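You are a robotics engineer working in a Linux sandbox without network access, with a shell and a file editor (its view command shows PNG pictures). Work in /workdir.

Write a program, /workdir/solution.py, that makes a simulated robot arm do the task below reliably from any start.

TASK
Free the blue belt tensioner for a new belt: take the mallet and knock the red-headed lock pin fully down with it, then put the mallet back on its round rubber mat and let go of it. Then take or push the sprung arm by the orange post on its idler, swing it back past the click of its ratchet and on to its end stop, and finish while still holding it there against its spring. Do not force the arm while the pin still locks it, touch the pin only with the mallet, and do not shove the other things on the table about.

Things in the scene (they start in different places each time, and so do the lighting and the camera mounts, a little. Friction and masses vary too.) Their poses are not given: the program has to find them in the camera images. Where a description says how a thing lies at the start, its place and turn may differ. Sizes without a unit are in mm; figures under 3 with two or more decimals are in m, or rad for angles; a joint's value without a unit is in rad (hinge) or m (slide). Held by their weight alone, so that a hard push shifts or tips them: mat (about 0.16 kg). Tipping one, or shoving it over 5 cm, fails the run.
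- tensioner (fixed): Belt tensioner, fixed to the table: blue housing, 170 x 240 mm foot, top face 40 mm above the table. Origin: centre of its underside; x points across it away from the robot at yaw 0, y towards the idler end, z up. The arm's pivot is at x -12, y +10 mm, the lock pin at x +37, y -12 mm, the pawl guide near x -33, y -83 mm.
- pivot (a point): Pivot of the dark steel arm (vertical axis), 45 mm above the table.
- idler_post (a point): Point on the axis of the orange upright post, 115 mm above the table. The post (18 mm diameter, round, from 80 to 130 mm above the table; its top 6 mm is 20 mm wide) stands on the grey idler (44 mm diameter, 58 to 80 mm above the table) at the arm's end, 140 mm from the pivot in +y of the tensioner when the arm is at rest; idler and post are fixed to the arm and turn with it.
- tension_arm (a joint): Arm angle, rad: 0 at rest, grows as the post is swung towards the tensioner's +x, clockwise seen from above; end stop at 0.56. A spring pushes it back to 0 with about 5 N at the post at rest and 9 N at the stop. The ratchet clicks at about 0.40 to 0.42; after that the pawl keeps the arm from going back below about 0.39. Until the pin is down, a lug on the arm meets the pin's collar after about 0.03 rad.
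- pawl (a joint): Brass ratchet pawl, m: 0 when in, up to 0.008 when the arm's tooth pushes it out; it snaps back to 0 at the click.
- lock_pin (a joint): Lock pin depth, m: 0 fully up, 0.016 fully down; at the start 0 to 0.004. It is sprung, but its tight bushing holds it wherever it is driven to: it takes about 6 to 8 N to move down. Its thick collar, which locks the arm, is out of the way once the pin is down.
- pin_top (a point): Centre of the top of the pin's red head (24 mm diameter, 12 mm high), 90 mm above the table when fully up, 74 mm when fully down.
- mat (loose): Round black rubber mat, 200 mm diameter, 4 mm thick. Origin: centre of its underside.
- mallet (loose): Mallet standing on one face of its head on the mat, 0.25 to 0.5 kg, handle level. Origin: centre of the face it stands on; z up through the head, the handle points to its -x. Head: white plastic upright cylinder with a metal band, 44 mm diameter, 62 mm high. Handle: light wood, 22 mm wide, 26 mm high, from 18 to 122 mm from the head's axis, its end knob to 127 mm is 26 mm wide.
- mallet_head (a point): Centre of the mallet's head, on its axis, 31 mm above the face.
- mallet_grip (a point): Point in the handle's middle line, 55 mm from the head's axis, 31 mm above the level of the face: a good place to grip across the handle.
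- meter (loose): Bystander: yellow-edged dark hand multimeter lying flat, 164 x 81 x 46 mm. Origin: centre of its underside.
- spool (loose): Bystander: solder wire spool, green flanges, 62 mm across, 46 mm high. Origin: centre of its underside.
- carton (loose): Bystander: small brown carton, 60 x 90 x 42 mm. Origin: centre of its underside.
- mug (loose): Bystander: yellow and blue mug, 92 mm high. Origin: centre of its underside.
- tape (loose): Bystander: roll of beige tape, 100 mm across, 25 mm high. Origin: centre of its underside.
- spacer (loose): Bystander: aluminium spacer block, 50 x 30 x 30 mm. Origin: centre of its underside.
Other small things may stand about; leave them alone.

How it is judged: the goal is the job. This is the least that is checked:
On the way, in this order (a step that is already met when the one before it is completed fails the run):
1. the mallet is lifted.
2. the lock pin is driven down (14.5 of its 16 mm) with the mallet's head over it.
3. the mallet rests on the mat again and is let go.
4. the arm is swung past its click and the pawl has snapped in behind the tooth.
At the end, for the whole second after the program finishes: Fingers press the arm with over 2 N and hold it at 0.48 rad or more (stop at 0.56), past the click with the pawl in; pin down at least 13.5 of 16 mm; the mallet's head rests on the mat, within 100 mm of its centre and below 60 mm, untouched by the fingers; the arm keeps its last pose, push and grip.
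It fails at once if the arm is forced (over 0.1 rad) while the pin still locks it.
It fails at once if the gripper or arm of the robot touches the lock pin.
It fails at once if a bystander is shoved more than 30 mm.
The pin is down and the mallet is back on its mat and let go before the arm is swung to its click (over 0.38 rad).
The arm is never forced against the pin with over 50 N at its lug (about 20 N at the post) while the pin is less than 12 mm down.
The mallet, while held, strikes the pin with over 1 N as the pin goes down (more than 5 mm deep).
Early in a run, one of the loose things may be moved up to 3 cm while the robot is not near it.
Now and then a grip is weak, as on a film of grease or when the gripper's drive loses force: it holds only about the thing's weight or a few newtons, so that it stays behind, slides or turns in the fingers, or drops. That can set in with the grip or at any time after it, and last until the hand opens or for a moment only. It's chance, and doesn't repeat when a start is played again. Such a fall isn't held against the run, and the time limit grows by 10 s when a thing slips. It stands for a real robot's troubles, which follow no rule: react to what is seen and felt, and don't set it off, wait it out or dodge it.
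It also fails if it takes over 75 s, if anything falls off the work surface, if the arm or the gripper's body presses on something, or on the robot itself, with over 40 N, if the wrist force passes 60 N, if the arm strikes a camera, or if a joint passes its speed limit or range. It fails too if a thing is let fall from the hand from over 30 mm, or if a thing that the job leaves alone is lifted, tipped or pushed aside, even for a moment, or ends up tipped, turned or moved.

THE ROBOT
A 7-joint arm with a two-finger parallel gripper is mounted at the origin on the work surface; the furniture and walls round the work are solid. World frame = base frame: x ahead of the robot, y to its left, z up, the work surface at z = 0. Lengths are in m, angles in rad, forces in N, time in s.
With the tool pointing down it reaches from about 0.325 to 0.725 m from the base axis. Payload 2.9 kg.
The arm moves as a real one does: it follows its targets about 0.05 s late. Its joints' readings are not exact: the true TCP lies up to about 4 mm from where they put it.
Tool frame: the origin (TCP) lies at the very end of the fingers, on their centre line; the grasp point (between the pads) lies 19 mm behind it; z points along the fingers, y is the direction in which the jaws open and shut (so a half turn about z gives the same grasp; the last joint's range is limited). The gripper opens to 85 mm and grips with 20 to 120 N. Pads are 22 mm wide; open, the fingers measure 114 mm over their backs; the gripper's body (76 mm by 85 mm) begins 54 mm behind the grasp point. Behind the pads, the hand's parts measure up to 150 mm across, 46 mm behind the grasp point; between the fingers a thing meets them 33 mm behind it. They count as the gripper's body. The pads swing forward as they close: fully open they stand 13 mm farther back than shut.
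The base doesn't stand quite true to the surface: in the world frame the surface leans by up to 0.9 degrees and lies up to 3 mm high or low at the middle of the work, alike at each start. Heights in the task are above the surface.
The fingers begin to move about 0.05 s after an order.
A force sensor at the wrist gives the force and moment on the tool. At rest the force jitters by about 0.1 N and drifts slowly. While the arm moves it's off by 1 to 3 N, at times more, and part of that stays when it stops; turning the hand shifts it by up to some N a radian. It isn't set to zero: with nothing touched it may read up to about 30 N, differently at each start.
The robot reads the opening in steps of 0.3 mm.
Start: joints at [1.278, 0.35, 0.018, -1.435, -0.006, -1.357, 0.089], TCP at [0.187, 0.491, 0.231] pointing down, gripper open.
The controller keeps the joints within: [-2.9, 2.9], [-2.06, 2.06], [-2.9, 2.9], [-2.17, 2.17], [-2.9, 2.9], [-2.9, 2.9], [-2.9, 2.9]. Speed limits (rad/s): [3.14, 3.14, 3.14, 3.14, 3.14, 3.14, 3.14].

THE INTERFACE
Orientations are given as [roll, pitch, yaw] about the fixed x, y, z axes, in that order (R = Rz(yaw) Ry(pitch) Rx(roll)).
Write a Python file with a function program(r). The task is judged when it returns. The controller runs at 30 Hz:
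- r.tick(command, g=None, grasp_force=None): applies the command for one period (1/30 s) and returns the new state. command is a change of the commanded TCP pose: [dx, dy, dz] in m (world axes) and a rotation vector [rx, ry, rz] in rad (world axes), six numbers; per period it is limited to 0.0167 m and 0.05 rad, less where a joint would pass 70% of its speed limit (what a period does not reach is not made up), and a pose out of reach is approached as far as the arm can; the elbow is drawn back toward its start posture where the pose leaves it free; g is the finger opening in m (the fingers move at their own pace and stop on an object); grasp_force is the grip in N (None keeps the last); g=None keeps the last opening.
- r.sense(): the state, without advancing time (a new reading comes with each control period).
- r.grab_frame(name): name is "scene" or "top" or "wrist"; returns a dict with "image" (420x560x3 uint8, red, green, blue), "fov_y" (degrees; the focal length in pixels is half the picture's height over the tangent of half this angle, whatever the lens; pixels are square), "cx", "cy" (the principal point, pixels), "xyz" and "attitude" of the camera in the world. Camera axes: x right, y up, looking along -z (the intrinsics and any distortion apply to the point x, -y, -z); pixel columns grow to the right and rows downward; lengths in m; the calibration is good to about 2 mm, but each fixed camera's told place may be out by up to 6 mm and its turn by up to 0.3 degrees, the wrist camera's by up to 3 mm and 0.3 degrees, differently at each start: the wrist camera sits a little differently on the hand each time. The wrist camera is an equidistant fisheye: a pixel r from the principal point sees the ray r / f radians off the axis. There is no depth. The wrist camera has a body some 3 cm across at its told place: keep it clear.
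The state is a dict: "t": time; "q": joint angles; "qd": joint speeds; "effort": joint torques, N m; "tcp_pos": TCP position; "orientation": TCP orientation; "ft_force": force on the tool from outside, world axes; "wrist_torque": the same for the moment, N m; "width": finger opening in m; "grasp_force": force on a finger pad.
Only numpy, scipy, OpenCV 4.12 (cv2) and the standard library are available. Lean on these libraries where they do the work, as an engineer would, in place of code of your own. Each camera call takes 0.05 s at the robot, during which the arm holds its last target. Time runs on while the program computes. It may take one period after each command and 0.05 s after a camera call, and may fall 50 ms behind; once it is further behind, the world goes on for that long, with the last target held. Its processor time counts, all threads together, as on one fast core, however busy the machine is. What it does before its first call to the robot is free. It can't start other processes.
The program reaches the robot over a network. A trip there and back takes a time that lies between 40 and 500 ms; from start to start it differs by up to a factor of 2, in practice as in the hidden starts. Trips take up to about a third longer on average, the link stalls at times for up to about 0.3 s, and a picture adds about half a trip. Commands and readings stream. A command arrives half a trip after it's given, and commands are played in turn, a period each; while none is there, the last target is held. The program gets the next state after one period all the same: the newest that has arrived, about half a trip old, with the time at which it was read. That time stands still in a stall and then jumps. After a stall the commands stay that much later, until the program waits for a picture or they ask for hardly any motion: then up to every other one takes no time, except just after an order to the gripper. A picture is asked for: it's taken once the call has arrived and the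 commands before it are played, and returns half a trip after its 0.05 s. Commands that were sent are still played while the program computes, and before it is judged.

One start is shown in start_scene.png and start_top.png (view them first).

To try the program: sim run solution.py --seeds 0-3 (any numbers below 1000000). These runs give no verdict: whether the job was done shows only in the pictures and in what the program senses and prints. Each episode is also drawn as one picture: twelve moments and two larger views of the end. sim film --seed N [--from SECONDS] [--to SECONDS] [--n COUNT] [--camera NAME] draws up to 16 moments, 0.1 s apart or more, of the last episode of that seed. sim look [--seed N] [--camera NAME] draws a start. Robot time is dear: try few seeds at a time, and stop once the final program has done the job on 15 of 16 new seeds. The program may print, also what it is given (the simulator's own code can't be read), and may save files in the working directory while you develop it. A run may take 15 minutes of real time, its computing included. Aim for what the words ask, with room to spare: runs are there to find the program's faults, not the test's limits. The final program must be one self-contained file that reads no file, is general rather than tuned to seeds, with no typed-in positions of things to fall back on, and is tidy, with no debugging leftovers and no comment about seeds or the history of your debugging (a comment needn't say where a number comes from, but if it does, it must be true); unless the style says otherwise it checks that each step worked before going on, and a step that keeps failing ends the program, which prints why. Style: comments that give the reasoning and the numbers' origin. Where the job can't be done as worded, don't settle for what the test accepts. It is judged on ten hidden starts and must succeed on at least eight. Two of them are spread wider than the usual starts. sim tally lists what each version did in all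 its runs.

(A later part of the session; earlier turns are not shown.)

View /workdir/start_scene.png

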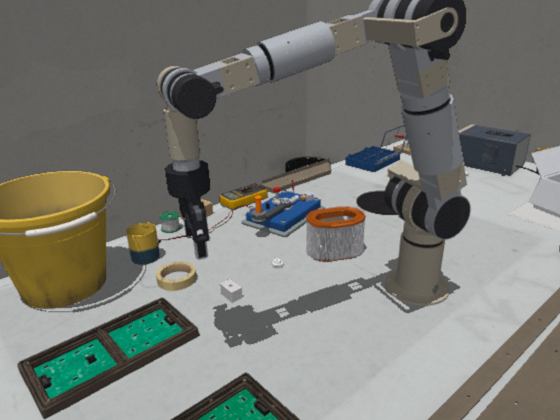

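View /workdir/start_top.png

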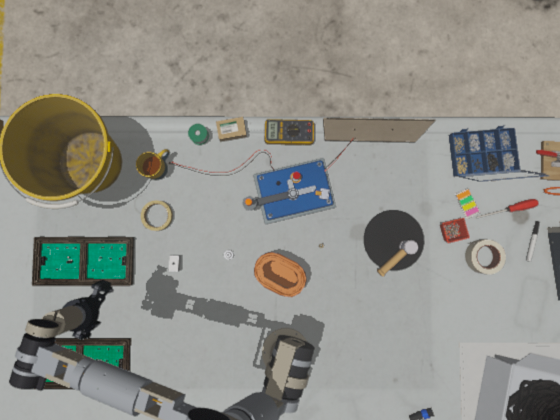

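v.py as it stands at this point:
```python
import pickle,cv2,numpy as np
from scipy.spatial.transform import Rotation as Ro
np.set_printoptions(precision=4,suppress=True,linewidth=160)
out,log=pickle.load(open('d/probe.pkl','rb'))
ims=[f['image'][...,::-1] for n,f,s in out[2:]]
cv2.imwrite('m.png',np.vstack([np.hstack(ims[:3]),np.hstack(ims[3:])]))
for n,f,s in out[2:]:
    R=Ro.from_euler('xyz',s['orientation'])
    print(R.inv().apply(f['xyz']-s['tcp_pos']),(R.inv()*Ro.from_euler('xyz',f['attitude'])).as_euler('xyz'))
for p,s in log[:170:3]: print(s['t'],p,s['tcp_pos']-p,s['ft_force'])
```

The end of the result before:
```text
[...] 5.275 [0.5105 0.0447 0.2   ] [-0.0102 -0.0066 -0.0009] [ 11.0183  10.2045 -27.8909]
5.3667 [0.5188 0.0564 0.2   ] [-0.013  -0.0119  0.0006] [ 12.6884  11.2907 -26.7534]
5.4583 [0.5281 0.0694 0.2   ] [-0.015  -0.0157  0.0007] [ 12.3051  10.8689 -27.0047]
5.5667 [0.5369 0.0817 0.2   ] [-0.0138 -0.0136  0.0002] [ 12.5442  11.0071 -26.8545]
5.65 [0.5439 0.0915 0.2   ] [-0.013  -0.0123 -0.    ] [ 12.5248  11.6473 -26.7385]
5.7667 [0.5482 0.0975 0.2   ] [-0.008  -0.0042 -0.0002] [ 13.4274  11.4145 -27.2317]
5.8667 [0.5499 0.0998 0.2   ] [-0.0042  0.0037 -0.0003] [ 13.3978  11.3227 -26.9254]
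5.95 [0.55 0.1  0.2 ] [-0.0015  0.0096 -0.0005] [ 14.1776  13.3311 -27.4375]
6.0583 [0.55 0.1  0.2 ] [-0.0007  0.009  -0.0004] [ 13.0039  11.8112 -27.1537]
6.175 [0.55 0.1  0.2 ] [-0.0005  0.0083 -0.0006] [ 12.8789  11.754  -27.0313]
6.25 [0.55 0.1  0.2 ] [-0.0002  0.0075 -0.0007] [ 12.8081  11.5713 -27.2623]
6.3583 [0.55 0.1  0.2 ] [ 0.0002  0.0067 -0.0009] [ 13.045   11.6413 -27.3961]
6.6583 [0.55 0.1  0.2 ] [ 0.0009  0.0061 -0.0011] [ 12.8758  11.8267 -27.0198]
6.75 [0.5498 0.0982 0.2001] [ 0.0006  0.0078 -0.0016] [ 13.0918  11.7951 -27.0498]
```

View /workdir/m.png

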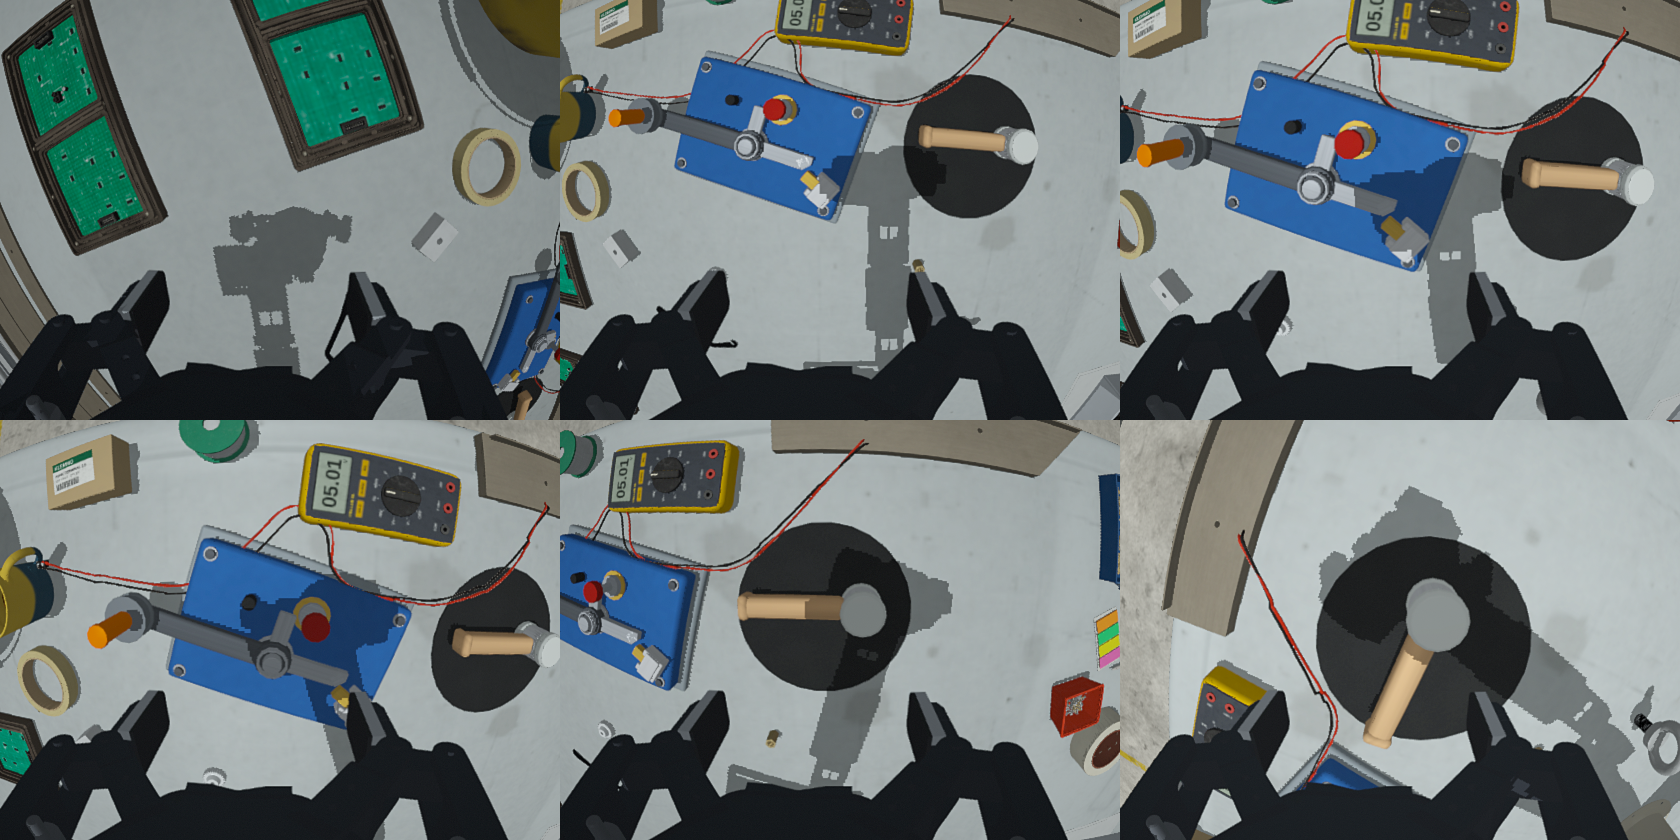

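```bash
cd /workdir; cat > v.py <<'E'
import pickle,cv2,numpy as np
out,log=pickle.load(open('d/probe.pkl','rb'))
I=[f['image'] for n,f,s in out]
def hs(i,pts):
    h=cv2.cvtColor(I[i],cv2.COLOR_RGB2HSV)
    for n,(x,y) in pts.items(): print(i,n,I[i][y,x],h[y,x])
hs(6,dict(wood=(215,186),woodsh=(262,186),head=(302,190),mat=(250,130),table=(400,280),tablesh=(370,185),blue=(90,190),red=(33,172),board=(380,25)))
hs(5,dict(posttop=(97,215),post=(115,205),red=(315,208),bluesh=(350,200),blue=(220,170),carton=(100,70),cartonside=(120,50),tape=(22,250),brass=(297,190),mug=(10,190)))
hs(0,dict(wood=(340,194),head=(364,194),mat=(350,215),blue=(250,210),red=(271,185),post=(216,181),bin=(470,160)))
a=cv2.resize(I[7][120:345,180:420],None,fx=3.5,fy=3.5,interpolation=cv2.INTER_CUBIC)
b=cv2.resize(I[4][55:280,320:560],None,fx=3.5,fy=3.5,interpolation=cv2.INTER_CUBIC)
c=cv2.resize(I[4][55:280,10:250],None,fx=3.5,fy=3.5,interpolation=cv2.INTER_CUBIC)
d=cv2.resize(I[6][80:305,0:240],None,fx=3.5,fy=3.5,interpolation=cv2.INTER_CUBIC)
cv2.imwrite('m.png',np.vstack([np.hstack([a,b]),np.hstack([c,d])])[...,::-1])
E
python3 v.py; for s in $(seq 8 39); do sim look --seed $s --camera top >/dev/null; done; ls pics | wc -l
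```

View /workdir/m.png

```text
6 wood [198 168 126] [ 18  93 198]
6 woodsh [122 100  72] [ 17 105 122]
6 head [117 124 123] [ 86  14 124]
6 mat [39 41 41] [90 12 41]
6 table [165 174 175] [ 93  15 175]
6 tablesh [101 107 107] [ 90  14 107]
6 blue [ 42  98 161] [106 188 161]
6 red [151  28  23] [  1 216 151]
6 board [127 122 108] [ 22  38 127]
5 posttop [214 129   0] [ 18 255 214]
5 post [118  63   0] [ 16 255 118]
5 red [91 17 11] [  2 224  91]
5 bluesh [25 56 96] [107 189  96]
5 blue [ 40 100 166] [106 194 166]
5 carton [168 153 117] [ 21  77 168]
5 cartonside [86 76 57] [20 86 86]
5 tape [143 128  99] [ 20  78 143]
5 brass [116  98  41] [ 23 165 116]
5 mug [98 85 31] [ 24 174  98]
0 wood [186 152 107] [ 17 108 186]
0 head [191 193 190] [ 50   4 193]
0 mat [34 36 34] [60 14 36]
0 blue [ 38  96 160] [106 194 160]
0 red [155  22  15] [  2 230 155]
0 post [114  55   0] [ 14 255 114]
0 bin [23 49 79] [106 181  79]
43
```

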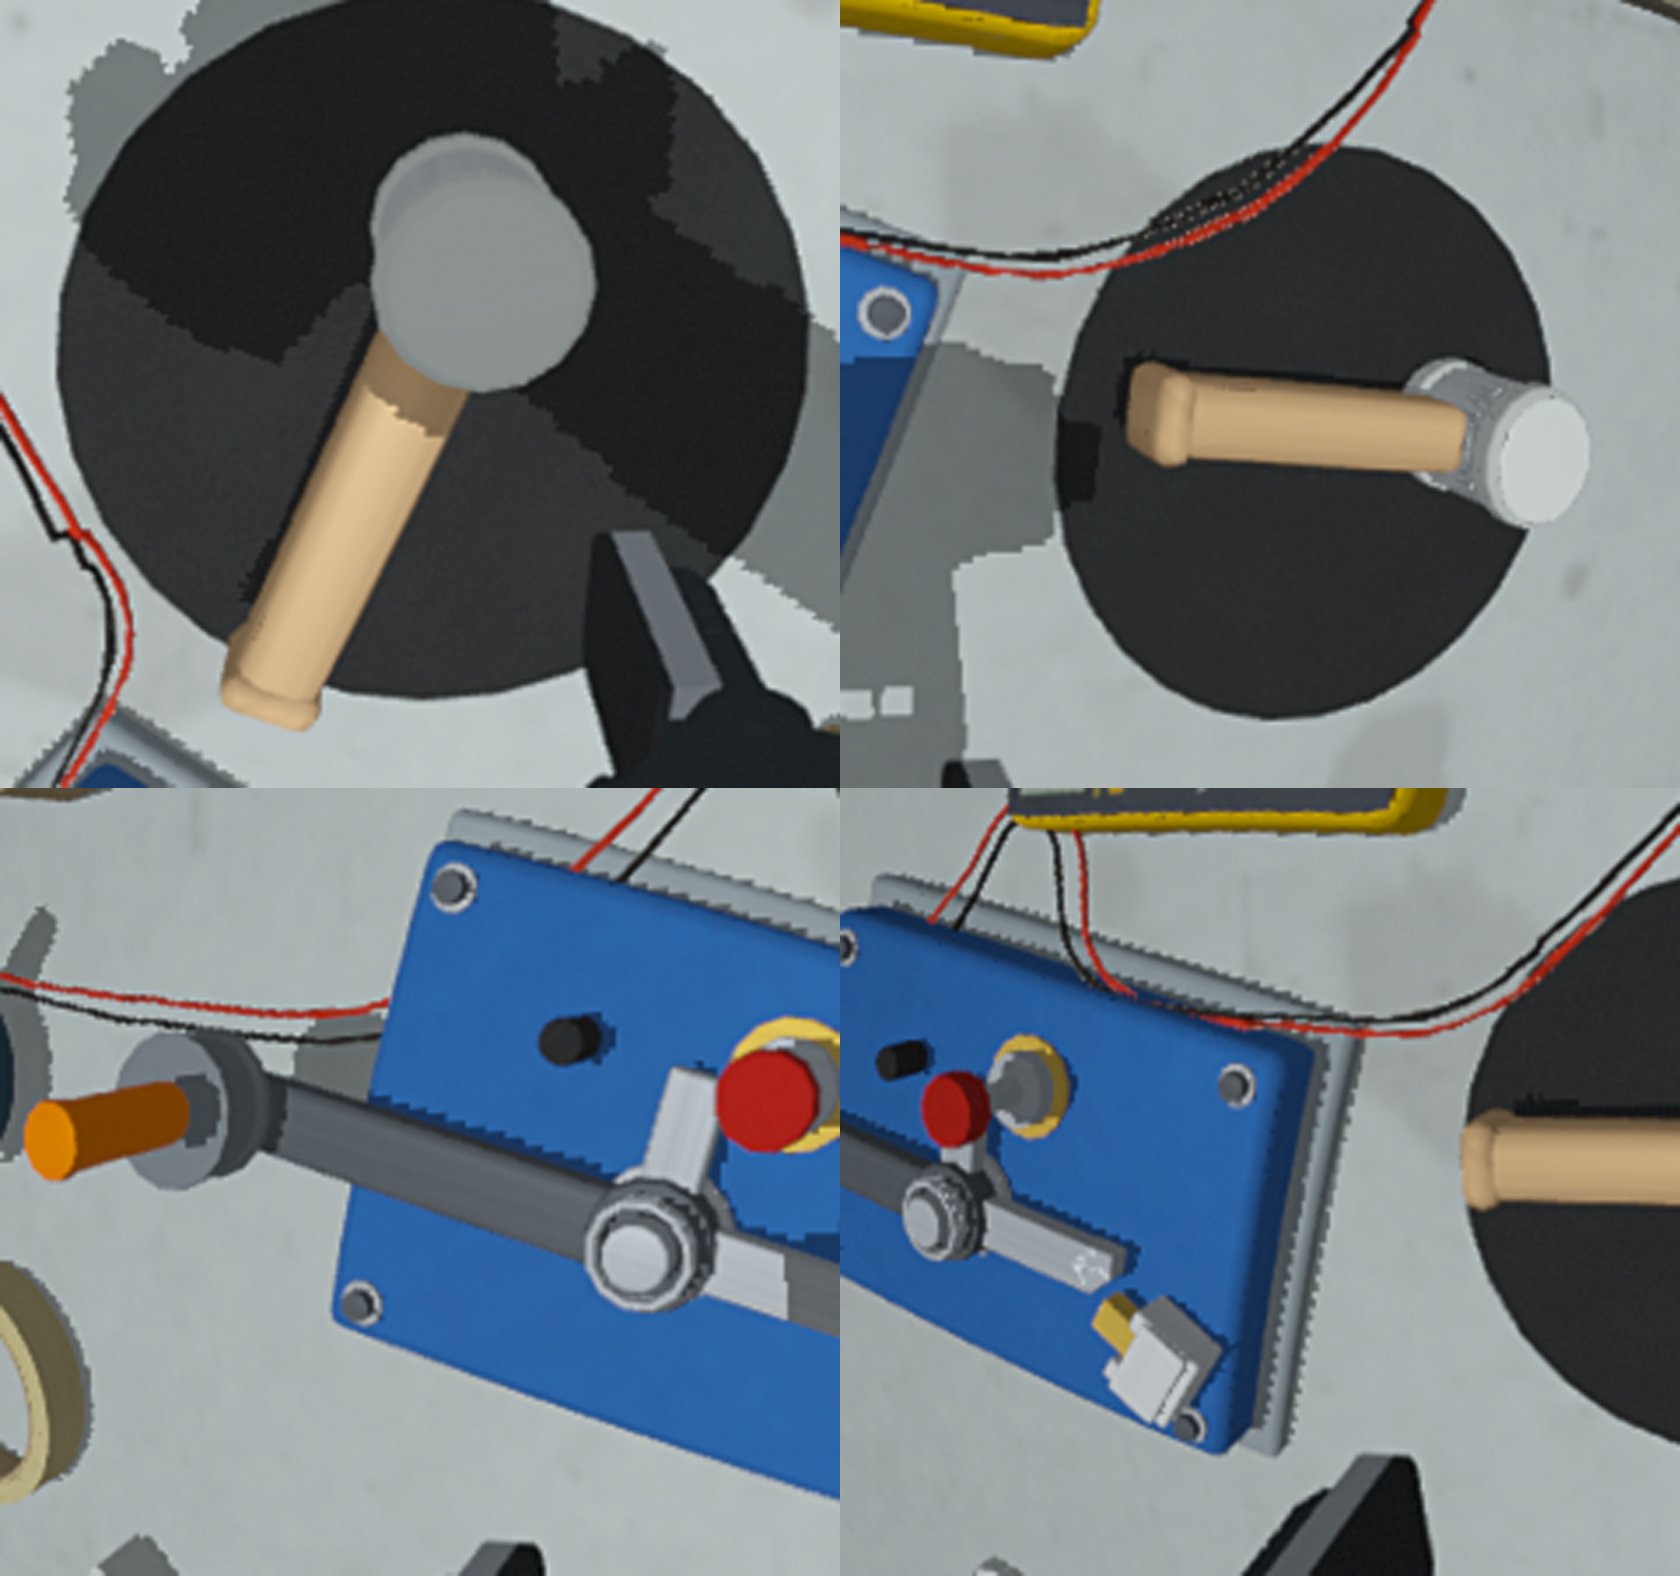

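```bash
cd /workdir; cat > a_vision.py <<'E'
"""Free the belt tensioner: knock the lock pin down, return the mallet, swing the arm.

The top camera only says roughly where things are. Whatever the hand goes to is
then measured with the wrist camera, which shares the hand's joint errors, so
that these mostly cancel. Contacts are judged by the wrist force, always as a
difference from a reading taken just before, as the sensor has no zero.
Units: m, rad, N, s.
"""
import cv2
import numpy as np
from scipy.ndimage import map_coordinates
from scipy.optimize import least_squares
from scipy.spatial.transform import Rotation

# ---- Sizes from the task description -----------------------------------------
HOUSING_TOP = 0.040
PIVOT_XY = np.array([-0.012, 0.010])    # in the tensioner's frame
PIN_XY = np.array([0.037, -0.012])
ARM_LENGTH = 0.140                      # pivot to post
POST_XY = PIVOT_XY + [0.0, ARM_LENGTH]
POST_TOP, POST_LIP_RADIUS = 0.130, 0.010
PIN_UP, PIN_DOWN, PIN_RADIUS = 0.090, 0.074, 0.012
END_STOP = 0.56
MAT_RADIUS, MAT_TOP = 0.100, 0.004
HEAD_RADIUS, HEAD_HALF = 0.022, 0.031
HANDLE_WIDTH, HANDLE_HEIGHT, HANDLE_END = 0.022, 0.026, 0.127
HANDLE_MIDDLE = (HEAD_RADIUS + HANDLE_END) / 2      # of the wood that shows
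PAD_DEPTH = 0.019                       # grasp point behind the TCP
RATE = 30
UP = np.array([0.0, 0.0, 1.0])

# ---- Colours ------------------------------------------------------------------
# (hue range, saturation range, least value) in OpenCV's HSV, set round samples
# from the cameras. Shadows change little but the value, so that is left wide.
BLUE = ((98, 116), (130, 255), 45)
RED = ((-8, 7), (150, 255), 35)
ORANGE = ((9, 23), (205, 255), 55)
WOOD = ((11, 21), (58, 140), 55)


class Failure(Exception):
    """A step did not work, and trying on would not help."""


def turn(angle):
    """2-D rotation matrix."""
    return np.array([[np.cos(angle), -np.sin(angle)], [np.sin(angle), np.cos(angle)]])


def bearing(v):
    return np.arctan2(v[1], v[0])


def wrap(angle, period=2 * np.pi):
    return (angle + period / 2) % period - period / 2


def at_height(point, z):
    return np.array([point[0], point[1], z])


# ---- Seeing -------------------------------------------------------------------
def rings(*radius_and_height):
    """Points on level circles round the z axis; their hull is a turned part."""
    a = np.linspace(0, 2 * np.pi, 36, endpoint=False)
    return np.vstack([np.c_[r * np.cos(a), r * np.sin(a), np.full(a.size, z)]
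                      for r, z in radius_and_height])


def handle_points():
    """The wood that shows, about the head's centre. Its edges look rounded in
    the pictures, so the cross-sections are superellipses."""
    a = np.linspace(0, 2 * np.pi, 24, endpoint=False)
    y, z = (np.sign(c) * np.abs(c) ** 0.5 for c in (np.cos(a), np.sin(a)))
    sections = [(x, 0.0) for x in (0.021, 0.045, 0.070, 0.095, HANDLE_END)]
    sections += [(0.119, 0.002), (0.124, 0.002)]    # the knob stands 2 mm proud
    return np.vstack([np.c_[np.full(a.size, -x), (HANDLE_WIDTH / 2 + proud) * y,
                            (HANDLE_HEIGHT / 2 + proud) * z] for x, proud in sections])


PIN_SHAPE = rings((PIN_RADIUS, 0), (PIN_RADIUS, -0.012))            # about its top
POST_SHAPE = rings((0.010, 0), (0.010, -0.006), (0.009, -0.050))    # about its top
HEAD_SHAPE = rings((HEAD_RADIUS, HEAD_HALF), (HEAD_RADIUS, -HEAD_HALF))
HANDLE_SHAPE = handle_points()
DIRECTIONS = rings((1, 0))[:, :2]


class View:
    """One picture with its camera model."""

    def __init__(self, frame, fisheye):
        self.image = np.ascontiguousarray(frame["image"])
        self.fisheye = fisheye
        self.focal = self.image.shape[0] / 2 / np.tan(np.radians(frame["fov_y"]) / 2)
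        self.centre = np.array([frame["cx"], frame["cy"]])
        self.origin = np.array(frame["xyz"])
        # Columns: the picture's right, the picture's down, the line of sight.
        self.axes = Rotation.from_euler("xyz", frame["attitude"]).as_matrix() * [1, -1, -1]

    def project(self, points):
        """Pixels of world points."""
        c = (np.atleast_2d(points) - self.origin) @ self.axes
        off_axis = np.hypot(c[:, :1], c[:, 1:2]) + 1e-12
        scale = np.arctan2(off_axis, c[:, 2:]) / off_axis if self.fisheye else 1 / c[:, 2:]
        return self.centre + self.focal * scale * c[:, :2]

    def on_level(self, pixels, z):
        """World x, y at which the pixels' rays meet the level z."""
        u = (np.atleast_2d(pixels) - self.centre) / self.focal
        if self.fisheye:
            angle = np.linalg.norm(u, axis=1, keepdims=True)
            rays = np.hstack([u * np.sinc(angle / np.pi), np.cos(angle)])
        else:
            rays = np.c_[u, np.ones(len(u))]
        rays = rays @ self.axes.T
        return self.origin[:2] + rays[:, :2] * (z - self.origin[2]) / rays[:, 2:]

    def blobs(self, colour):
        """Outlines (N x 2 pixels) of the patches of a colour."""
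        (hue0, hue1), (sat0, sat1), value = colour
        h, s, v = cv2.split(cv2.cvtColor(self.image, cv2.COLOR_RGB2HSV).astype(np.int16))
        mask = ((h - hue0) % 180 <= hue1 - hue0) & (s >= sat0) & (s <= sat1) & (v >= value)
        # Opening removes the meter's leads and the mixed colours along edges.
        size = 5 if self.fisheye else 3
        mask = cv2.morphologyEx(mask.astype(np.uint8), cv2.MORPH_OPEN,
                                cv2.getStructuringElement(cv2.MORPH_ELLIPSE, (size, size)))
        outlines, _ = cv2.findContours(mask, cv2.RETR_EXTERNAL, cv2.CHAIN_APPROX_NONE)
        return [o[:, 0] for o in outlines]

    def footprint(self, outline, z):
        """Centre, length, width and direction of an outline laid on the level z."""
        corners = cv2.boxPoints(cv2.minAreaRect(np.float32(1000 * self.on_level(outline, z))))
        corners = corners.astype(float) / 1000
        short, long = sorted(np.diff(corners[:3], axis=0), key=np.linalg.norm)
        return corners.mean(0), np.linalg.norm(long), np.linalg.norm(short), bearing(long)

    def blob_like(self, colour, points):
        """The patch of a colour that is most like the outline of these world points."""
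        expected = extent(self.project(points))
        return min(self.blobs(colour), default=None,
                   key=lambda outline: np.abs(extent(outline) - expected).mean())

    def edge_share(self, points):
        """How much (0 to 1) of the outline of these world points shows as an edge."""
        hull = cv2.convexHull(np.float32(self.project(points)))[:, 0]
        side = np.roll(hull, -1, axis=0) - hull
        normal = side[:, ::-1] * [1, -1] / (np.linalg.norm(side, axis=1, keepdims=True) + 1e-9)
        across = hull + side / 2 + np.arange(-4, 5)[:, None, None] * normal
        grey = cv2.cvtColor(self.image, cv2.COLOR_RGB2GRAY).astype(float)
        profile = map_coordinates(grey, [across[..., 1], across[..., 0]], order=1, mode="nearest")
        # Capped low, so that white on the pale table counts like white on the mat.
        return np.minimum(np.abs(profile[2:] - profile[:-2]).max(0) / 20, 1).mean()


def extent(pixels):
    """How far pixels reach in each direction. This describes their convex hull,
    so a model and a patch can be compared without pairing their points."""
    return (pixels @ DIRECTIONS.T).max(0)


def fit_shape(views, colour, place, guess):
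    """Fit the pose of the model place(pose) to its patch in each view.
    Returns the pose and the mean misfit in pixels."""
    outlines = [view.blob_like(colour, place(guess)) for view in views]
    if any(outline is None for outline in outlines):
        return guess, np.inf
    # An outline runs through its pixels' centres, half a pixel inside the edge.
    seen = np.concatenate([extent(outline) + 0.5 for outline in outlines])

    def misfit(pose):
        points = place(pose)
        return np.concatenate([extent(view.project(points)) for view in views]) - seen

    fit = least_squares(misfit, guess, loss="soft_l1", x_scale="jac", ftol=1e-4, max_nfev=30)
    return fit.x, np.abs(fit.fun).mean()


def spot_tensioner(top):
    """Rough tops of the pin and the post. The housing is the blue rectangle with
    a red patch where the pin belongs, which also tells its two ends apart."""
    reds = [top.footprint(outline, PIN_UP)[0] for outline in top.blobs(RED)]
    blues = [top.on_level(outline, HOUSING_TOP) for outline in top.blobs(BLUE)]
    found = []
    for red in reds:
        # The arm can cut the blue in parts; none is over 0.19 from the pin.
        parts = [b for b in blues if np.linalg.norm(b - red, axis=1).max() < 0.19]
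        if not parts:
            continue
        blue = np.vstack(parts)
        outline = top.project(np.c_[blue, np.full(len(blue), HOUSING_TOP)])
        centre, length, width, along = top.footprint(outline, HOUSING_TOP)
        if 0.19 < length < 0.26 and 0.12 < width < 0.19:
            found += [(np.linalg.norm(centre + turn(yaw) @ PIN_XY - red), yaw, centre)
                      for yaw in (along - np.pi / 2, along + np.pi / 2)]
    miss, yaw, centre = min(found, key=lambda f: f[0], default=(np.inf, 0, 0))
    if miss > 0.02:
        return None
    return (at_height(centre + turn(yaw) @ PIN_XY, PIN_UP),
            at_height(centre + turn(yaw) @ POST_XY, POST_TOP))


def spot_mat(view, near, span):
    """Centre of the mat within span of near, or None: the best match of a dark
    disc in a light ring, on a map of the table made from the picture."""
    cell = 0.004
    radius = MAT_RADIUS / cell
    rim = int(radius) + 4
    steps = cell * np.arange(-int(span / cell) - rim, int(span / cell) + rim + 1)
    x, y = np.meshgrid(near[0] + steps, near[1] + steps)
    pixels = view.project(np.c_[x.ravel(), y.ravel(), np.full(x.size, MAT_TOP)])
    value = view.image.max(2)
    table = cv2.remap(value, np.float32(pixels).reshape(*x.shape, 2), None,
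                      cv2.INTER_LINEAR, borderValue=255)
    # The mat is about a quarter as bright as the table, a shadow over half.
    dark = np.float32(table < 0.42 * np.percentile(value, 75))
    disc = np.float32(np.hypot(*np.mgrid[-rim:rim + 1, -rim:rim + 1]) <= radius)
    _, score, _, (col, row) = cv2.minMaxLoc(cv2.matchTemplate(dark, disc, cv2.TM_CCOEFF_NORMED))
    return np.array([x[0, col + rim], y[row + rim, 0]]) if score > 0.55 else None


def spot_handles(view, near):
    """Middle and direction of each wooden patch of the handle's size, nearest first."""
    prints = [view.footprint(outline, MAT_TOP + HEAD_HALF) for outline in view.blobs(WOOD)]
    found = [(centre, along) for centre, length, width, along in prints
             if 0.07 < length < 0.15 and 0.012 < width < 0.05 and length > 2.2 * width]
    return sorted(found, key=lambda f: np.linalg.norm(f[0] - near[:2]))


def fit_mallet(views, middle, along):
    """Centre of the head and unit vector from the handle to the head, or None.

    The wood fixes the handle's line, at any height and slope, as a mallet that has
    fallen may lie anyhow. It is tried with the head at either end, upright and on
    its side; the head's own outline must then show in the pictures."""
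    found = []
    for yaw in (along, along + np.pi):
        for roll in (0, np.pi / 2):
            def place(pose, shape=HANDLE_SHAPE):
                attitude = Rotation.from_euler("xyz", [roll, pose[3], pose[4]])
                return pose[:3] + attitude.apply(shape + [HANDLE_MIDDLE, 0, 0])

            guess = np.r_[middle, MAT_TOP + HEAD_HALF, 0, yaw]
            pose, misfit = fit_shape(views, WOOD, place, guess)
            edges = np.mean([view.edge_share(place(pose, HEAD_SHAPE)) for view in views])
            head = place(pose, np.zeros(3))
            DBG("hyp", np.round(pose, 4), round(roll, 1), round(misfit, 2), round(edges, 2))
            if misfit < 2.5:
                found.append((edges - 0.3 * misfit, head, (head - pose[:3]) / HANDLE_MIDDLE))
    return max(found, key=lambda f: f[0])[1:] if found else None
E
cat > t1.py <<'E'
DBG=print
exec(open('a_vision.py').read())
import pickle,time
np.set_printoptions(precision=4,suppress=True,linewidth=160)
out,log=pickle.load(open('d/probe.pkl','rb'))
V=[View(f,n=='wrist') for n,f,s in out]
pin,post=spot_tensioner(V[0]);print(pin,post)
for vs in ([3,5],[4,5],[4],[5]):
  print(vs,fit_shape([V[i] for i in vs],RED,lambda p:p+PIN_SHAPE,pin),fit_shape([V[i] for i in vs],ORANGE,lambda p:p+POST_SHAPE,post))
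print(fit_shape([V[i] for i in (5,6)],RED,lambda p:p+PIN_SHAPE,pin))
t=time.time();m=spot_mat(V[0],[0,0],.8);print(m,time.time()-t,spot_mat(V[6],m,.06),spot_mat(V[7],m,.06))
h=spot_handles(V[0],m);print(h)
t=time.time();print(fit_mallet([V[6],V[7]],*h[0]),time.time()-t)
for i in list(range(1,9))+list(range(11,43)):
    f=dict(out[0][1]);f['image']=cv2.imread(f'pics/look_{i}.png')[...,::-1];v=View(f,False)
    T=spot_tensioner(v);m=spot_mat(v,[0,0],.8);h=spot_handles(v,m)
    print(i if i<9 else i-2, T and T[0][:2],T and round(bearing(T[1]-T[0])-bearing(POST_XY-PIN_XY),2),m,len(h),h and (h[0][0]-m,round(h[0][1],2),round(np.linalg.norm(h[0][0]),3)))
E
python3 t1.py
python3 -c "
import cv2,numpy as np
ims=[cv2.imread(f'pics/look_{i}.png')[100:330,100:520] for i in range(11,43)]
cv2.imwrite('m.png',np.vstack([np.hstack(ims[i:i+4]) for i in range(0,32,4)]))"
```

View /workdir/m.png

```text
[0.5529 0.0655 0.09  ] [0.5575 0.2347 0.13  ]
[3, 5] (array([0.5495, 0.0669, 0.0889]), np.float64(0.8337765958524369)) (array([0.5551, 0.2387, 0.1295]), np.float64(1.014896059948136))
[4, 5] (array([0.5493, 0.067 , 0.0877]), np.float64(0.7666212475398126)) (array([0.5552, 0.239 , 0.1299]), np.float64(1.0360327322928882))
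[4] (array([0.5485, 0.0693, 0.0748]), np.float64(0.1853264492931044)) (array([0.5551, 0.2476, 0.1213]), np.float64(0.41201254081268657))
[5] (array([0.5446, 0.0656, 0.0749]), np.float64(0.21700868326526043)) (array([0.5507, 0.2461, 0.1181]), np.float64(0.27059310615901383))
(array([0.5503, 0.0673, 0.0901]), np.float64(1.061179749165698))
[ 0.508 -0.184] 0.03998875617980957 [ 0.504 -0.184] [ 0.508 -0.18 ]
[(array([ 0.5262, -0.1519]), np.float64(-1.5674370599277336)), (array([0.2749, 0.4989]), np.float64(-0.1414511290701745)), (array([0.0409, 0.5582]), np.float64(-1.5696973535805685))]
hyp [ 0.5266 -0.1505  0.0612 -0.3674 -1.5192] 0 0.87 0.39
hyp [ 0.5265 -0.1499  0.0611 -0.3666 -1.4961] 1.6 1.3 0.17
hyp [ 0.5268 -0.1513  0.0628  0.3651  1.6295] 0 1.4 0.45
hyp [ 0.5268 -0.1506  0.0619  0.3526  1.6406] 1.6 1.58 0.35
(array([ 0.5301, -0.2199,  0.088 ]), array([ 0.0481, -0.932 ,  0.3592])) 0.06502485275268555
1 [0.5529 0.0655] -0.32 [ 0.508 -0.184] 3 (array([0.0182, 0.0321]), np.float64(-1.57), np.float64(0.548))
2 [0.5849 0.1912] 0.07 [ 0.468 -0.204] 2 (array([-0.0188,  0.0638]), np.float64(-0.66), np.float64(0.471))
3 [0.5547 0.0495] -0.11 [ 0.564 -0.208] 2 (array([ 0.0596, -0.1005]), np.float64(-0.63), np.float64(0.696))
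4 [ 0.5992 -0.0289] 0.25 [ 0.572 -0.316] 1 (array([-0.1094,  0.0439]), np.float64(-0.41), np.float64(0.537))
5 [0.5829 0.1341] -0.23 [ 0.484 -0.368] 2 (array([-0.0408, -0.0041]), np.float64(0.24), np.float64(0.579))
6 [0.5574 0.2022] 0.02 [ 0.484 -0.36 ] 2 (array([ 0.046 , -0.0193]), np.float64(-0.38), np.float64(0.652))
7 [0.5986 0.1315] 0.09 [ 0.56  -0.172] 1 (array([-0.02  , -0.0537]), np.float64(0.78), np.float64(0.585))
8 [0.5233 0.1523] 0.07 [ 0.428 -0.18 ] 1 (array([-0.0278, -0.0193]), np.float64(0.26), np.float64(0.447))
9 [0.4976 0.1151] 0.0 [ 0.52  -0.284] 0 []
10 [0.5121 0.1337] 0.47 [ 0.488 -0.216] 2 (array([0.0936, 0.0358]), np.float64(0.11), np.float64(0.609))
11 [0.5574 0.0985] -0.38 [ 0.44  -0.296] 2 (array([ 0.0521, -0.016 ]), np.float64(0.24), np.float64(0.583))
12 [0.5677 0.0509] -0.36 [ 0.404 -0.168] 4 (array([ 0.0003, -0.0859]), np.float64(0.83), np.float64(0.477))
13 [0.5631 0.2086] -0.2 [ 0.516 -0.248] 3 (array([0.0138, 0.0274]), np.float64(1.34), np.float64(0.574))
14 [ 0.5935 -0.0122] -0.27 [ 0.476 -0.276] 1 (array([-0.0302, -0.0187]), np.float64(-0.25), np.float64(0.534))
15 [0.5849 0.0278] -0.1 [ 0.508 -0.404] 3 (array([ 0.015 , -0.1012]), np.float64(1.42), np.float64(0.727))
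16 [0.5817 0.199 ] -0.08 [ 0.56  -0.348] 2 (array([-0.0554, -0.0828]), np.float64(1.45), np.float64(0.663))
17 [0.5787 0.1355] 0.08 [ 0.54 -0.26] 4 (array([0.0526, 0.0023]), np.float64(-0.68), np.float64(0.646))
18 [0.5365 0.0919] 0.08 [ 0.464 -0.2  ] 2 (array([ 0.103 , -0.0276]), np.float64(-0.23), np.float64(0.611))
19 [0.51   0.1924] 0.39 [ 0.54  -0.244] 2 (array([ 0.0069, -0.0719]), np.float64(1.15), np.float64(0.632))
20 [0.5212 0.0698] 0.0 [ 0.524 -0.336] 1 (array([ 0.0618, -0.0791]), np.float64(-0.99), np.float64(0.718))
21 [ 0.5784 -0.0318] 0.18 [-0.128 -0.768] 5 (array([0.6314, 0.37  ]), np.float64(-0.64), np.float64(0.642))
22 [0.5085 0.0184] -0.17 [ 0.42  -0.288] 1 (array([ 0.0796, -0.009 ]), np.float64(-0.05), np.float64(0.581))
23 [0.5337 0.1369] 0.35 [ 0.512 -0.264] 2 (array([ 0.0306, -0.0087]), np.float64(-0.79), np.float64(0.607))
24 [0.583  0.1281] -0.32 [ 0.516 -0.216] 3 (array([ 0.0088, -0.0136]), np.float64(-1.57), np.float64(0.573))
25 [0.5869 0.0138] -0.15 [ 0.456 -0.348] 2 (array([-0.1835,  0.3686]), np.float64(1.11), np.float64(0.273))
26 [ 0.5348 -0.107 ] -0.59 [ 0.56  -0.344] 1 (array([-0.0641, -0.0525]), np.float64(0.45), np.float64(0.635))
27 [ 0.5888 -0.0294] 0.12 [ 0.552 -0.28 ] 1 (array([ 0.0803, -0.0061]), np.float64(-0.44), np.float64(0.694))
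28 [0.5598 0.0929] -0.33 [ 0.556 -0.212] 1 (array([0.0936, 0.0598]), np.float64(0.0), np.float64(0.667))
29 [0.5369 0.052 ] -0.5 [ 0.408 -0.244] 1 (array([-0.0019,  0.0175]), np.float64(-1.2), np.float64(0.465))
30 [0.5251 0.0117] -0.04 [ 0.512 -0.296] 3 (array([-0.0058, -0.0647]), np.float64(-1.57), np.float64(0.622))
31 [0.517 0.163] 0.51 [ 0.5   -0.344] 1 (array([ 0.1014, -0.0683]), np.float64(-0.65), np.float64(0.729))
32 [0.5874 0.0644] 0.06 [ 0.476 -0.276] 2 (array([0.0698, 0.0316]), np.float64(0.7), np.float64(0.598))
33 [0.5048 0.1968] 0.17 [ 0.472 -0.24 ] 1 (array([-0.0149, -0.0206]), np.float64(0.31), np.float64(0.526))
34 [0.496  0.0506] -0.12 [ 0.504 -0.292] 1 (array([-0.0201, -0.0111]), np.float64(0.33), np.float64(0.571))
35 [0.5331 0.1302] -0.15 [ 0.488 -0.18 ] 1 (array([ 0.0707, -0.0703]), np.float64(-0.86), np.float64(0.612))
36 [ 0.5627 -0.0208] 0.31 [ 0.5   -0.304] 1 (array([-0.0272,  0.0121]), np.float64(-1.08), np.float64(0.556))
37 [0.5968 0.0293] -0.06 [ 0.52  -0.344] 2 (array([ 0.0245, -0.0319]), np.float64(-0.79), np.float64(0.662))
38 [0.5474 0.146 ] 0.26 [ 0.516 -0.324] 1 (array([-0.0461, -0.058 ]), np.float64(-1.57), np.float64(0.606))
39 [0.5156 0.0268] -0.06 [ 0.472 -0.264] 1 (array([ 0.0627, -0.0672]), np.float64(-1.57), np.float64(0.629))
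40 [0.5587 0.12  ] 0.33 [ 0.548 -0.168] 6 (array([-0.0581,  0.0193]), np.float64(0.4), np.float64(0.512))
```

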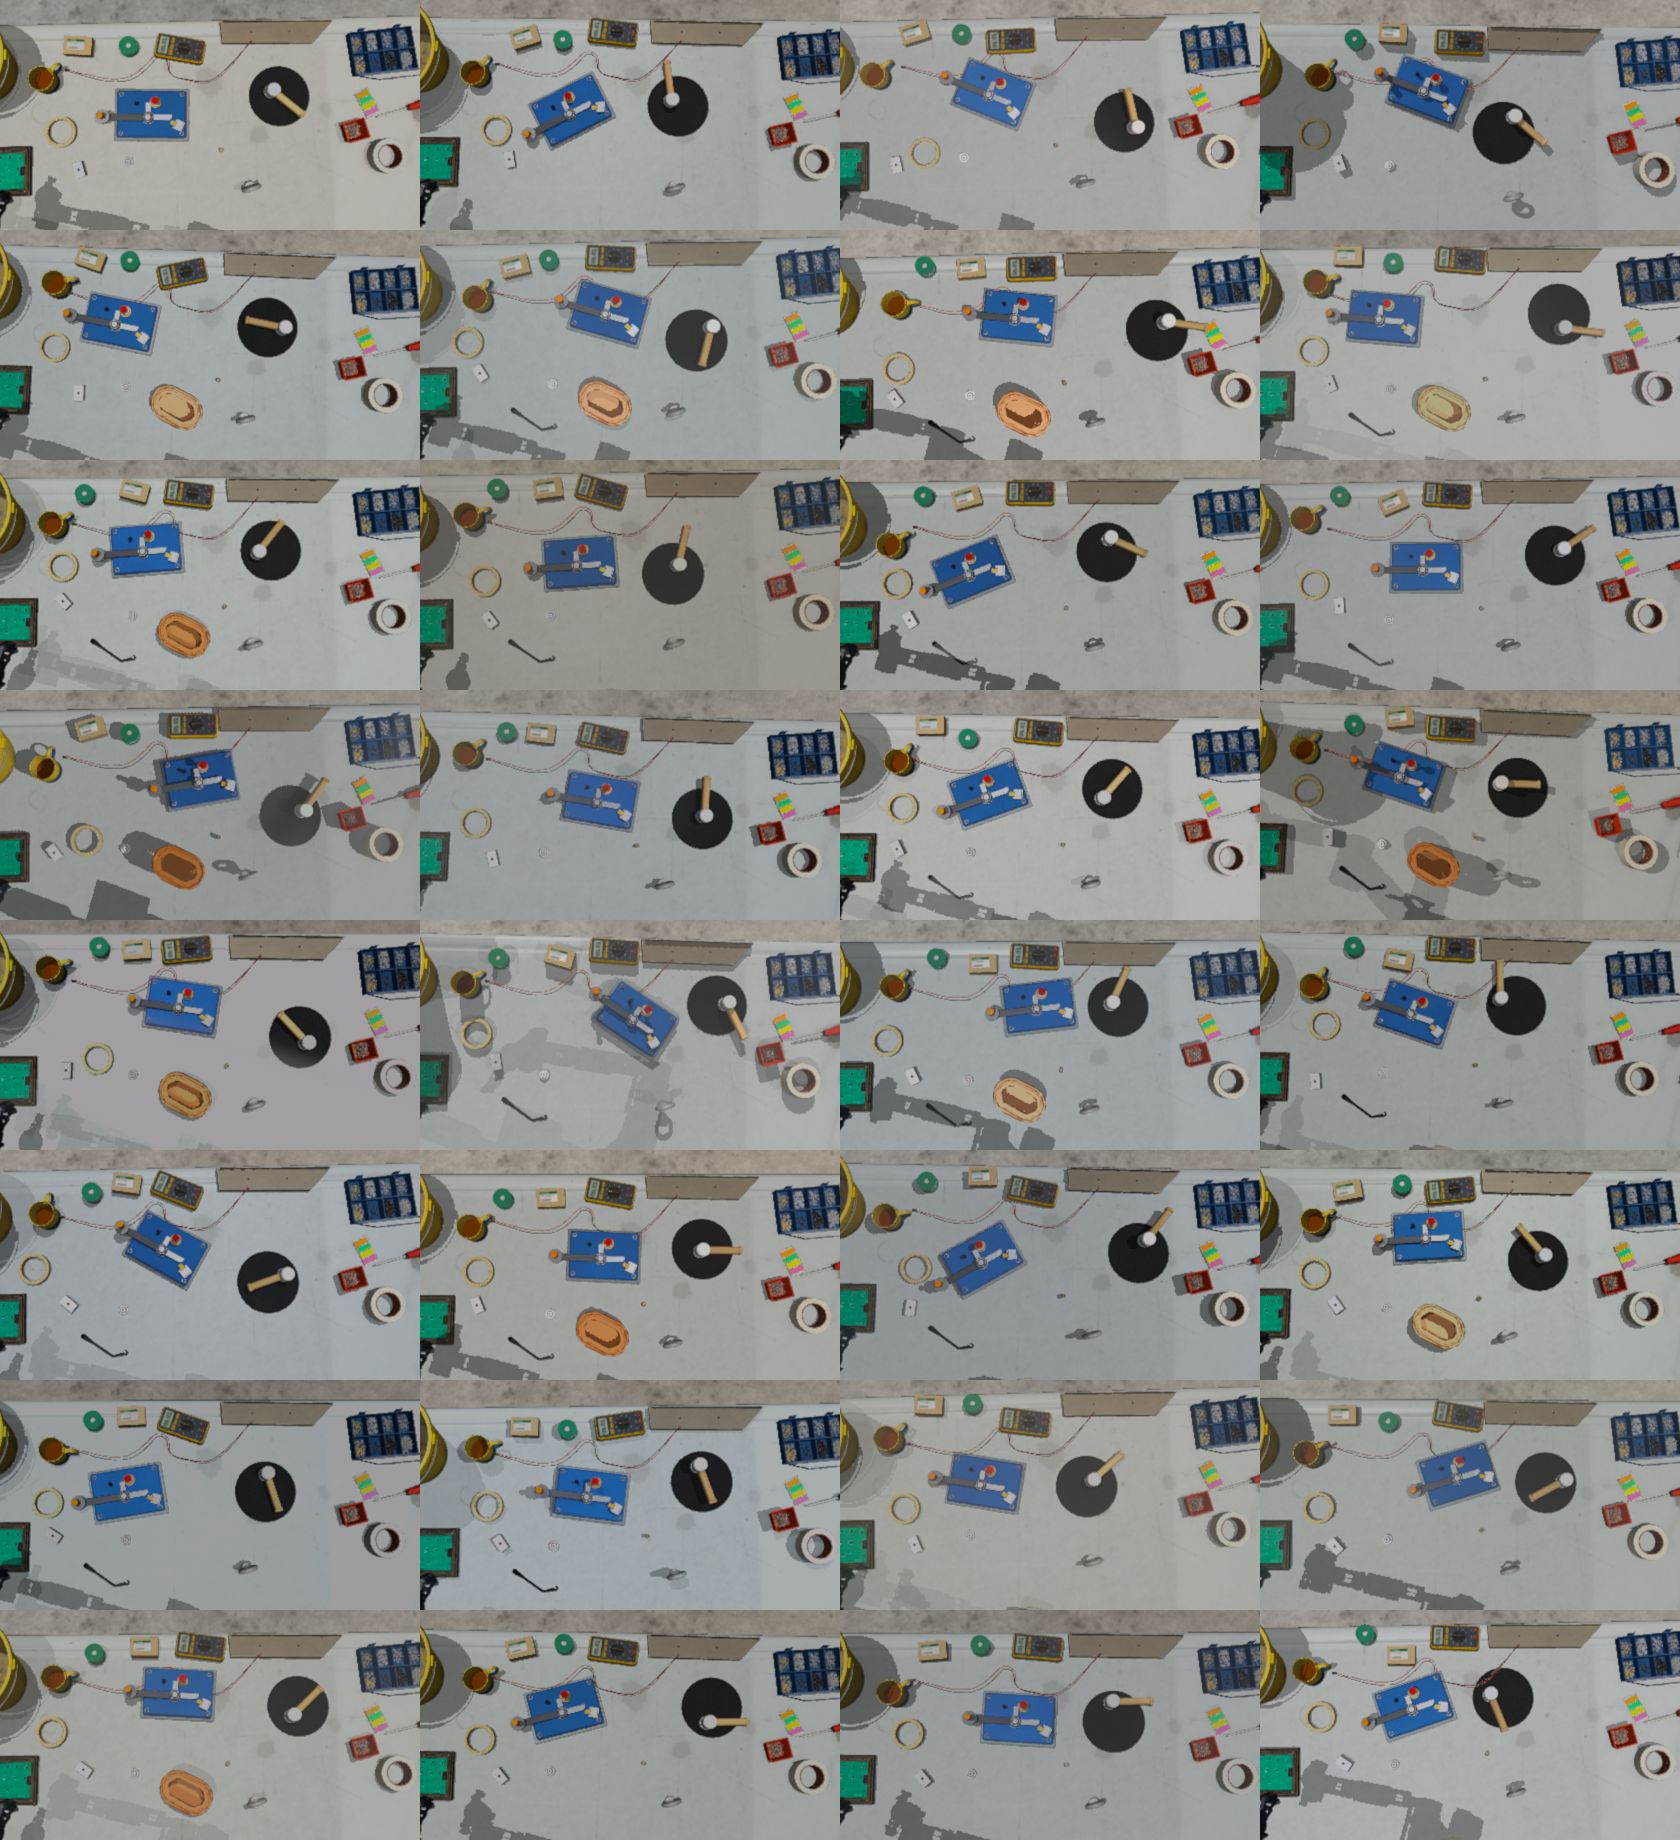

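```bash
cd /workdir; python3 - <<'E'
import re
s=open('a_vision.py').read()
a=s.index('    value = view.image.max(2)'); b=s.index('def spot_handles')
s=s[:a]+'''    table = cv2.remap(view.image.max(2), np.float32(pixels).reshape(*x.shape, 2), None,
                      cv2.INTER_LINEAR, borderMode=cv2.BORDER_REPLICATE)
    # Opening with a disc wider than the mallet's head wipes the mallet off the mat.
    table = cv2.morphologyEx(table, cv2.MORPH_OPEN,
                             cv2.getStructuringElement(cv2.MORPH_ELLIPSE, (15, 15)))
    ring = np.uint8(np.hypot(*np.mgrid[-rim:rim + 1, -rim:rim + 1]) > radius)
    match = cv2.matchTemplate(table, ring, cv2.TM_CCOEFF_NORMED)
    _, score, _, (col, row) = cv2.minMaxLoc(match)
    DBG("mat", round(score, 2))
    return np.array([x[0, col + rim], y[row + rim, 0]]) if score > 0.7 else None


'''+s[b:]
s=s.replace("WOOD = ((11, 21), (58, 140), 55)","WOOD = ((9, 28), (55, 150), 55)")
open('a_vision.py','w').write(s)
E
for s in $(seq 40 79); do sim look --seed $s --camera top >/dev/null; done
cat > t2.py <<'E'
DBG=lambda *a: print(*a,end=' ')
exec(open('a_vision.py').read())
import pickle,time
np.set_printoptions(precision=3,suppress=True,linewidth=160)
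out,log=pickle.load(open('d/probe.pkl','rb'))
for i in list(range(1,9))+list(range(11,83)):
    f=dict(out[0][1]);f['image']=cv2.imread(f'pics/look_{i}.png')[...,::-1];v=View(f,False)
    hsv=cv2.cvtColor(cv2.blur(v.image,(3,3)),cv2.COLOR_RGB2HSV)
    def c(p):
        u=np.round(v.project(p)[0]).astype(int);return hsv[u[1],u[0]]
    def cm(p):
        u=np.round(v.project(p)[0]).astype(int);w=hsv[u[1]-3:u[1]+4,u[0]-3:u[0]+4].reshape(-1,3);w=w[(w[:,0]<30)|(w[:,0]>160)];return w[w[:,1].argmax()]
    T=spot_tensioner(v);m=spot_mat(v,[0,0],.8);h=spot_handles(v,m)
    print(i-1 if i<9 else i-3,m,h and round(np.linalg.norm(h[0][0]-m),3),'wood',h and c(at_height(h[0][0],.035)),'red',cm(T[0]),'post',cm(T[1]),'blue',c(T[0]+[0,-.05,-.05]),'table',c([.33,-.35,0]))
E
python3 t2.py
```

```text
mat 0.95 0 [ 0.512 -0.184] 0.035 wood [ 17 108 186] red [  3 245 160] post [ 18 255 213] blue [106 192 157] table [ 75   6 164]
mat 0.97 1 [ 0.468 -0.204] 0.067 wood [ 19 124 187] red [  3 250 142] post [ 16 255 195] blue [106 193 143] table [ 39  11 161]
mat 0.92 2 [ 0.564 -0.208] 0.116 wood [ 19 120 178] red [  3 255 171] post [ 17 255 210] blue [107 196 138] table [ 50   5 167]
mat 0.95 3 [ 0.572 -0.316] 0.118 wood [ 18 104 189] red [  2 241 164] post [ 18 255 214] blue [106 198 156] table [ 98   6 163]
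mat 0.96 4 [ 0.484 -0.368] 0.041 wood [ 19 110 178] red [  2 255 179] post [ 20 255 181] blue [105 202 165] table [ 68   6 174]
mat 0.94 5 [ 0.484 -0.36 ] 0.051 wood [ 20 106 175] red [  3 255 156] post [ 19 255 177] blue [106 200 159] table [ 30   6 168]
mat 0.93 6 [ 0.564 -0.168] 0.063 wood [ 23  83 157] red [179 181 145] post [ 19 199 160] blue [108 162 131] table [ 96   8 154]
mat 0.97 7 [ 0.428 -0.18 ] 0.034 wood [ 18 124 163] red [  2 255 164] post [ 19 255 171] blue [106 203 143] table [ 75   7 151]
mat 0.95 8 [ 0.524 -0.284] 0.044 wood [ 25  96 180] red [  3 255 183] post [ 22 255 182] blue [106 199 140] table [ 24  15 173]
mat 0.95 9 [ 0.492 -0.216] 0.096 wood [ 17 121 177] red [  2 255 163] post [ 21 252 183] blue [106 203 147] table [ 75   6 166]
mat 0.94 10 [ 0.44 -0.3 ] 0.053 wood [ 18 115 188] red [  0 187 158] post [ 15 222 201] blue [107 172 159] table [ 60   3 166]
mat 0.95 11 [ 0.404 -0.168] 0.086 wood [ 17 118 175] red [  2 248 152] post [ 16 255 189] blue [107 195 141] table [ 80   5 156]
mat 0.94 12 [ 0.52  -0.244] 0.025 wood [ 18 113 167] red [  2 254 175] post [ 18 255 189] blue [105 201 147] table [ 90   8 165]
mat 0.98 13 [ 0.476 -0.276] 0.035 wood [ 19 110 171] red [  0 187 168] post [ 16 220 205] blue [108 168 143] table [ 90   8 164]
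mat 0.94 14 [ 0.512 -0.404] 0.102 wood [ 18 116 178] red [  2 244 156] post [ 17 255 200] blue [106 193 151] table [ 45   3 171]
mat 0.94 15 [ 0.564 -0.348] 0.102 wood [ 19 102 172] red [  0 183 177] post [ 18 194 177] blue [108 153 145] table [ 70   4 175]
mat 0.95 16 [ 0.54  -0.256] 0.053 wood [ 20 121 169] red [  3 255 162] post [ 18 255 185] blue [106 201 157] table [ 72   7 173]
mat 0.97 17 [ 0.468 -0.2  ] 0.102 wood [ 18 123 159] red [  1 191 147] post [ 14 211 175] blue [107 157 122] table [ 23  16 147]
mat 0.94 18 [ 0.536 -0.244] 0.073 wood [ 20 115 167] red [  2 247 151] post [ 17 255 204] blue [107 196 130] table [ 53   6 161]
mat 0.95 19 [ 0.524 -0.336] 0.1 wood [ 17 119 161] red [  1 195 152] post [ 14 208 186] blue [107 182 146] table [ 80   5 158]
mat 0.92 20 [ 0.428 -0.32 ] 0.109 wood [ 19 104 157] red [  2 245 150] post [ 17 255 188] blue [107 191 128] table [ 70   5 144]
mat 0.95 21 [ 0.42  -0.292] 0.08 wood [ 17 113 165] red [179 184 150] post [ 16 193 181] blue [108 172 148] table [ 90   6 159]
mat 0.95 22 [ 0.516 -0.26 ] 0.029 wood [ 23  90 185] red [  2 255 181] post [ 22 255 187] blue [106 199 146] table [ 30   3 173]
mat 0.94 23 [ 0.516 -0.216] 0.016 wood [ 19 127 157] red [  3 250 142] post [ 15 255 180] blue [106 196 122] table [ 36   8 150]
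mat 0.96 24 [ 0.456 -0.348] 0.048 wood [ 28  87 162] red [  3 249 166] post [ 23 255 164] blue [106 204 155] table [150   3 160]
mat 0.9 25 [ 0.56 -0.34] 0.085 wood [ 17 103 198] red [  0 179 151] post [ 15 223 198] blue [107 159 141] table [ 75   3 166]
mat 0.94 26 [ 0.556 -0.28 ] 0.076 wood [ 19 108 172] red [  0 194 141] post [ 18 223 191] blue [107 182 151] table [ 94  11 163]
mat 0.92 27 [ 0.56  -0.208] [] wood [] red [  2 252 149] post [ 16 255 181] blue [106 201 132] table [ 75   7 154]
mat 0.97 28 [ 0.408 -0.244] 0.018 wood [ 20 108 163] red [  2 250 143] post [ 18 255 190] blue [106 205 142] table [ 99  15 170]
mat 0.96 29 [ 0.512 -0.292] 0.071 wood [ 18 118 167] red [  3 255 172] post [ 16 255 201] blue [106 197 140] table [ 45   6 161]
mat 0.94 30 [ 0.5   -0.344] 0.122 wood [ 19 120 151] red [179 193 143] post [ 16 241 180] blue [107 178 139] table [ 95  10 154]
mat 0.94 31 [ 0.476 -0.276] 0.077 wood [ 21 116 176] red [  2 254 179] post [ 19 241 184] blue [105 205 158] table [ 66   7 172]
mat 0.96 32 [ 0.472 -0.24 ] 0.025 wood [ 19 107 155] red [  2 253 157] post [ 21 255 160] blue [105 209 150] table [ 94  13 158]
mat 0.97 33 [ 0.504 -0.292] 0.023 wood [ 19 109 166] red [  2 247 168] post [ 19 255 181] blue [106 208 159] table [100  18 171]
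mat 0.96 34 [ 0.488 -0.176] 0.103 wood [ 22  95 179] red [  1 177 169] post [ 17 195 182] blue [108 145 142] table [ 36   8 166]
mat 0.97 35 [ 0.5   -0.304] 0.03 wood [ 19 101 161] red [  0 169 151] post [ 14 183 188] blue [107 152 134] table [ 68   6 160]
mat 0.97 36 [ 0.524 -0.344] 0.038 wood [ 19 114 176] red [  1 204 175] post [ 20 229 179] blue [107 171 146] table [ 42   8 166]
mat 0.95 37 [ 0.52  -0.324] 0.077 wood [ 20 113 171] red [  2 253 148] post [ 21 255 175] blue [105 206 135] table [ 72   8 156]
mat 0.97 38 [ 0.472 -0.264] 0.092 wood [ 18 108 166] red [179 189 142] post [ 19 219 171] blue [107 180 150] table [ 90   7 156]
mat 0.96 39 [ 0.552 -0.168] 0.065 wood [ 18 114 172] red [  3 255 174] post [ 18 255 190] blue [106 201 156] table [ 80   4 173]
mat 0.98 40 [ 0.444 -0.224] 0.029 wood [ 18 104 172] red [  0 199 168] post [ 17 219 196] blue [107 175 147] table [ 84   8 166]
mat 0.95 
Traceback (most recent call last):
  File "/workdir/t2.py", line 14, in <module>
    print(i-1 if i<9 else i-3,m,h and round(np.linalg.norm(h[0][0]-m),3),'wood',h and c(at_height(h[0][0],.035)),'red',cm(T[0]),'post',cm(T[1]),'blue',c(T[0]+[0,-.05,-.05]),'table',c([.33,-.35,0]))
                                                                                                                          ~^^^
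TypeError: 'NoneType' object is not subscriptable
```

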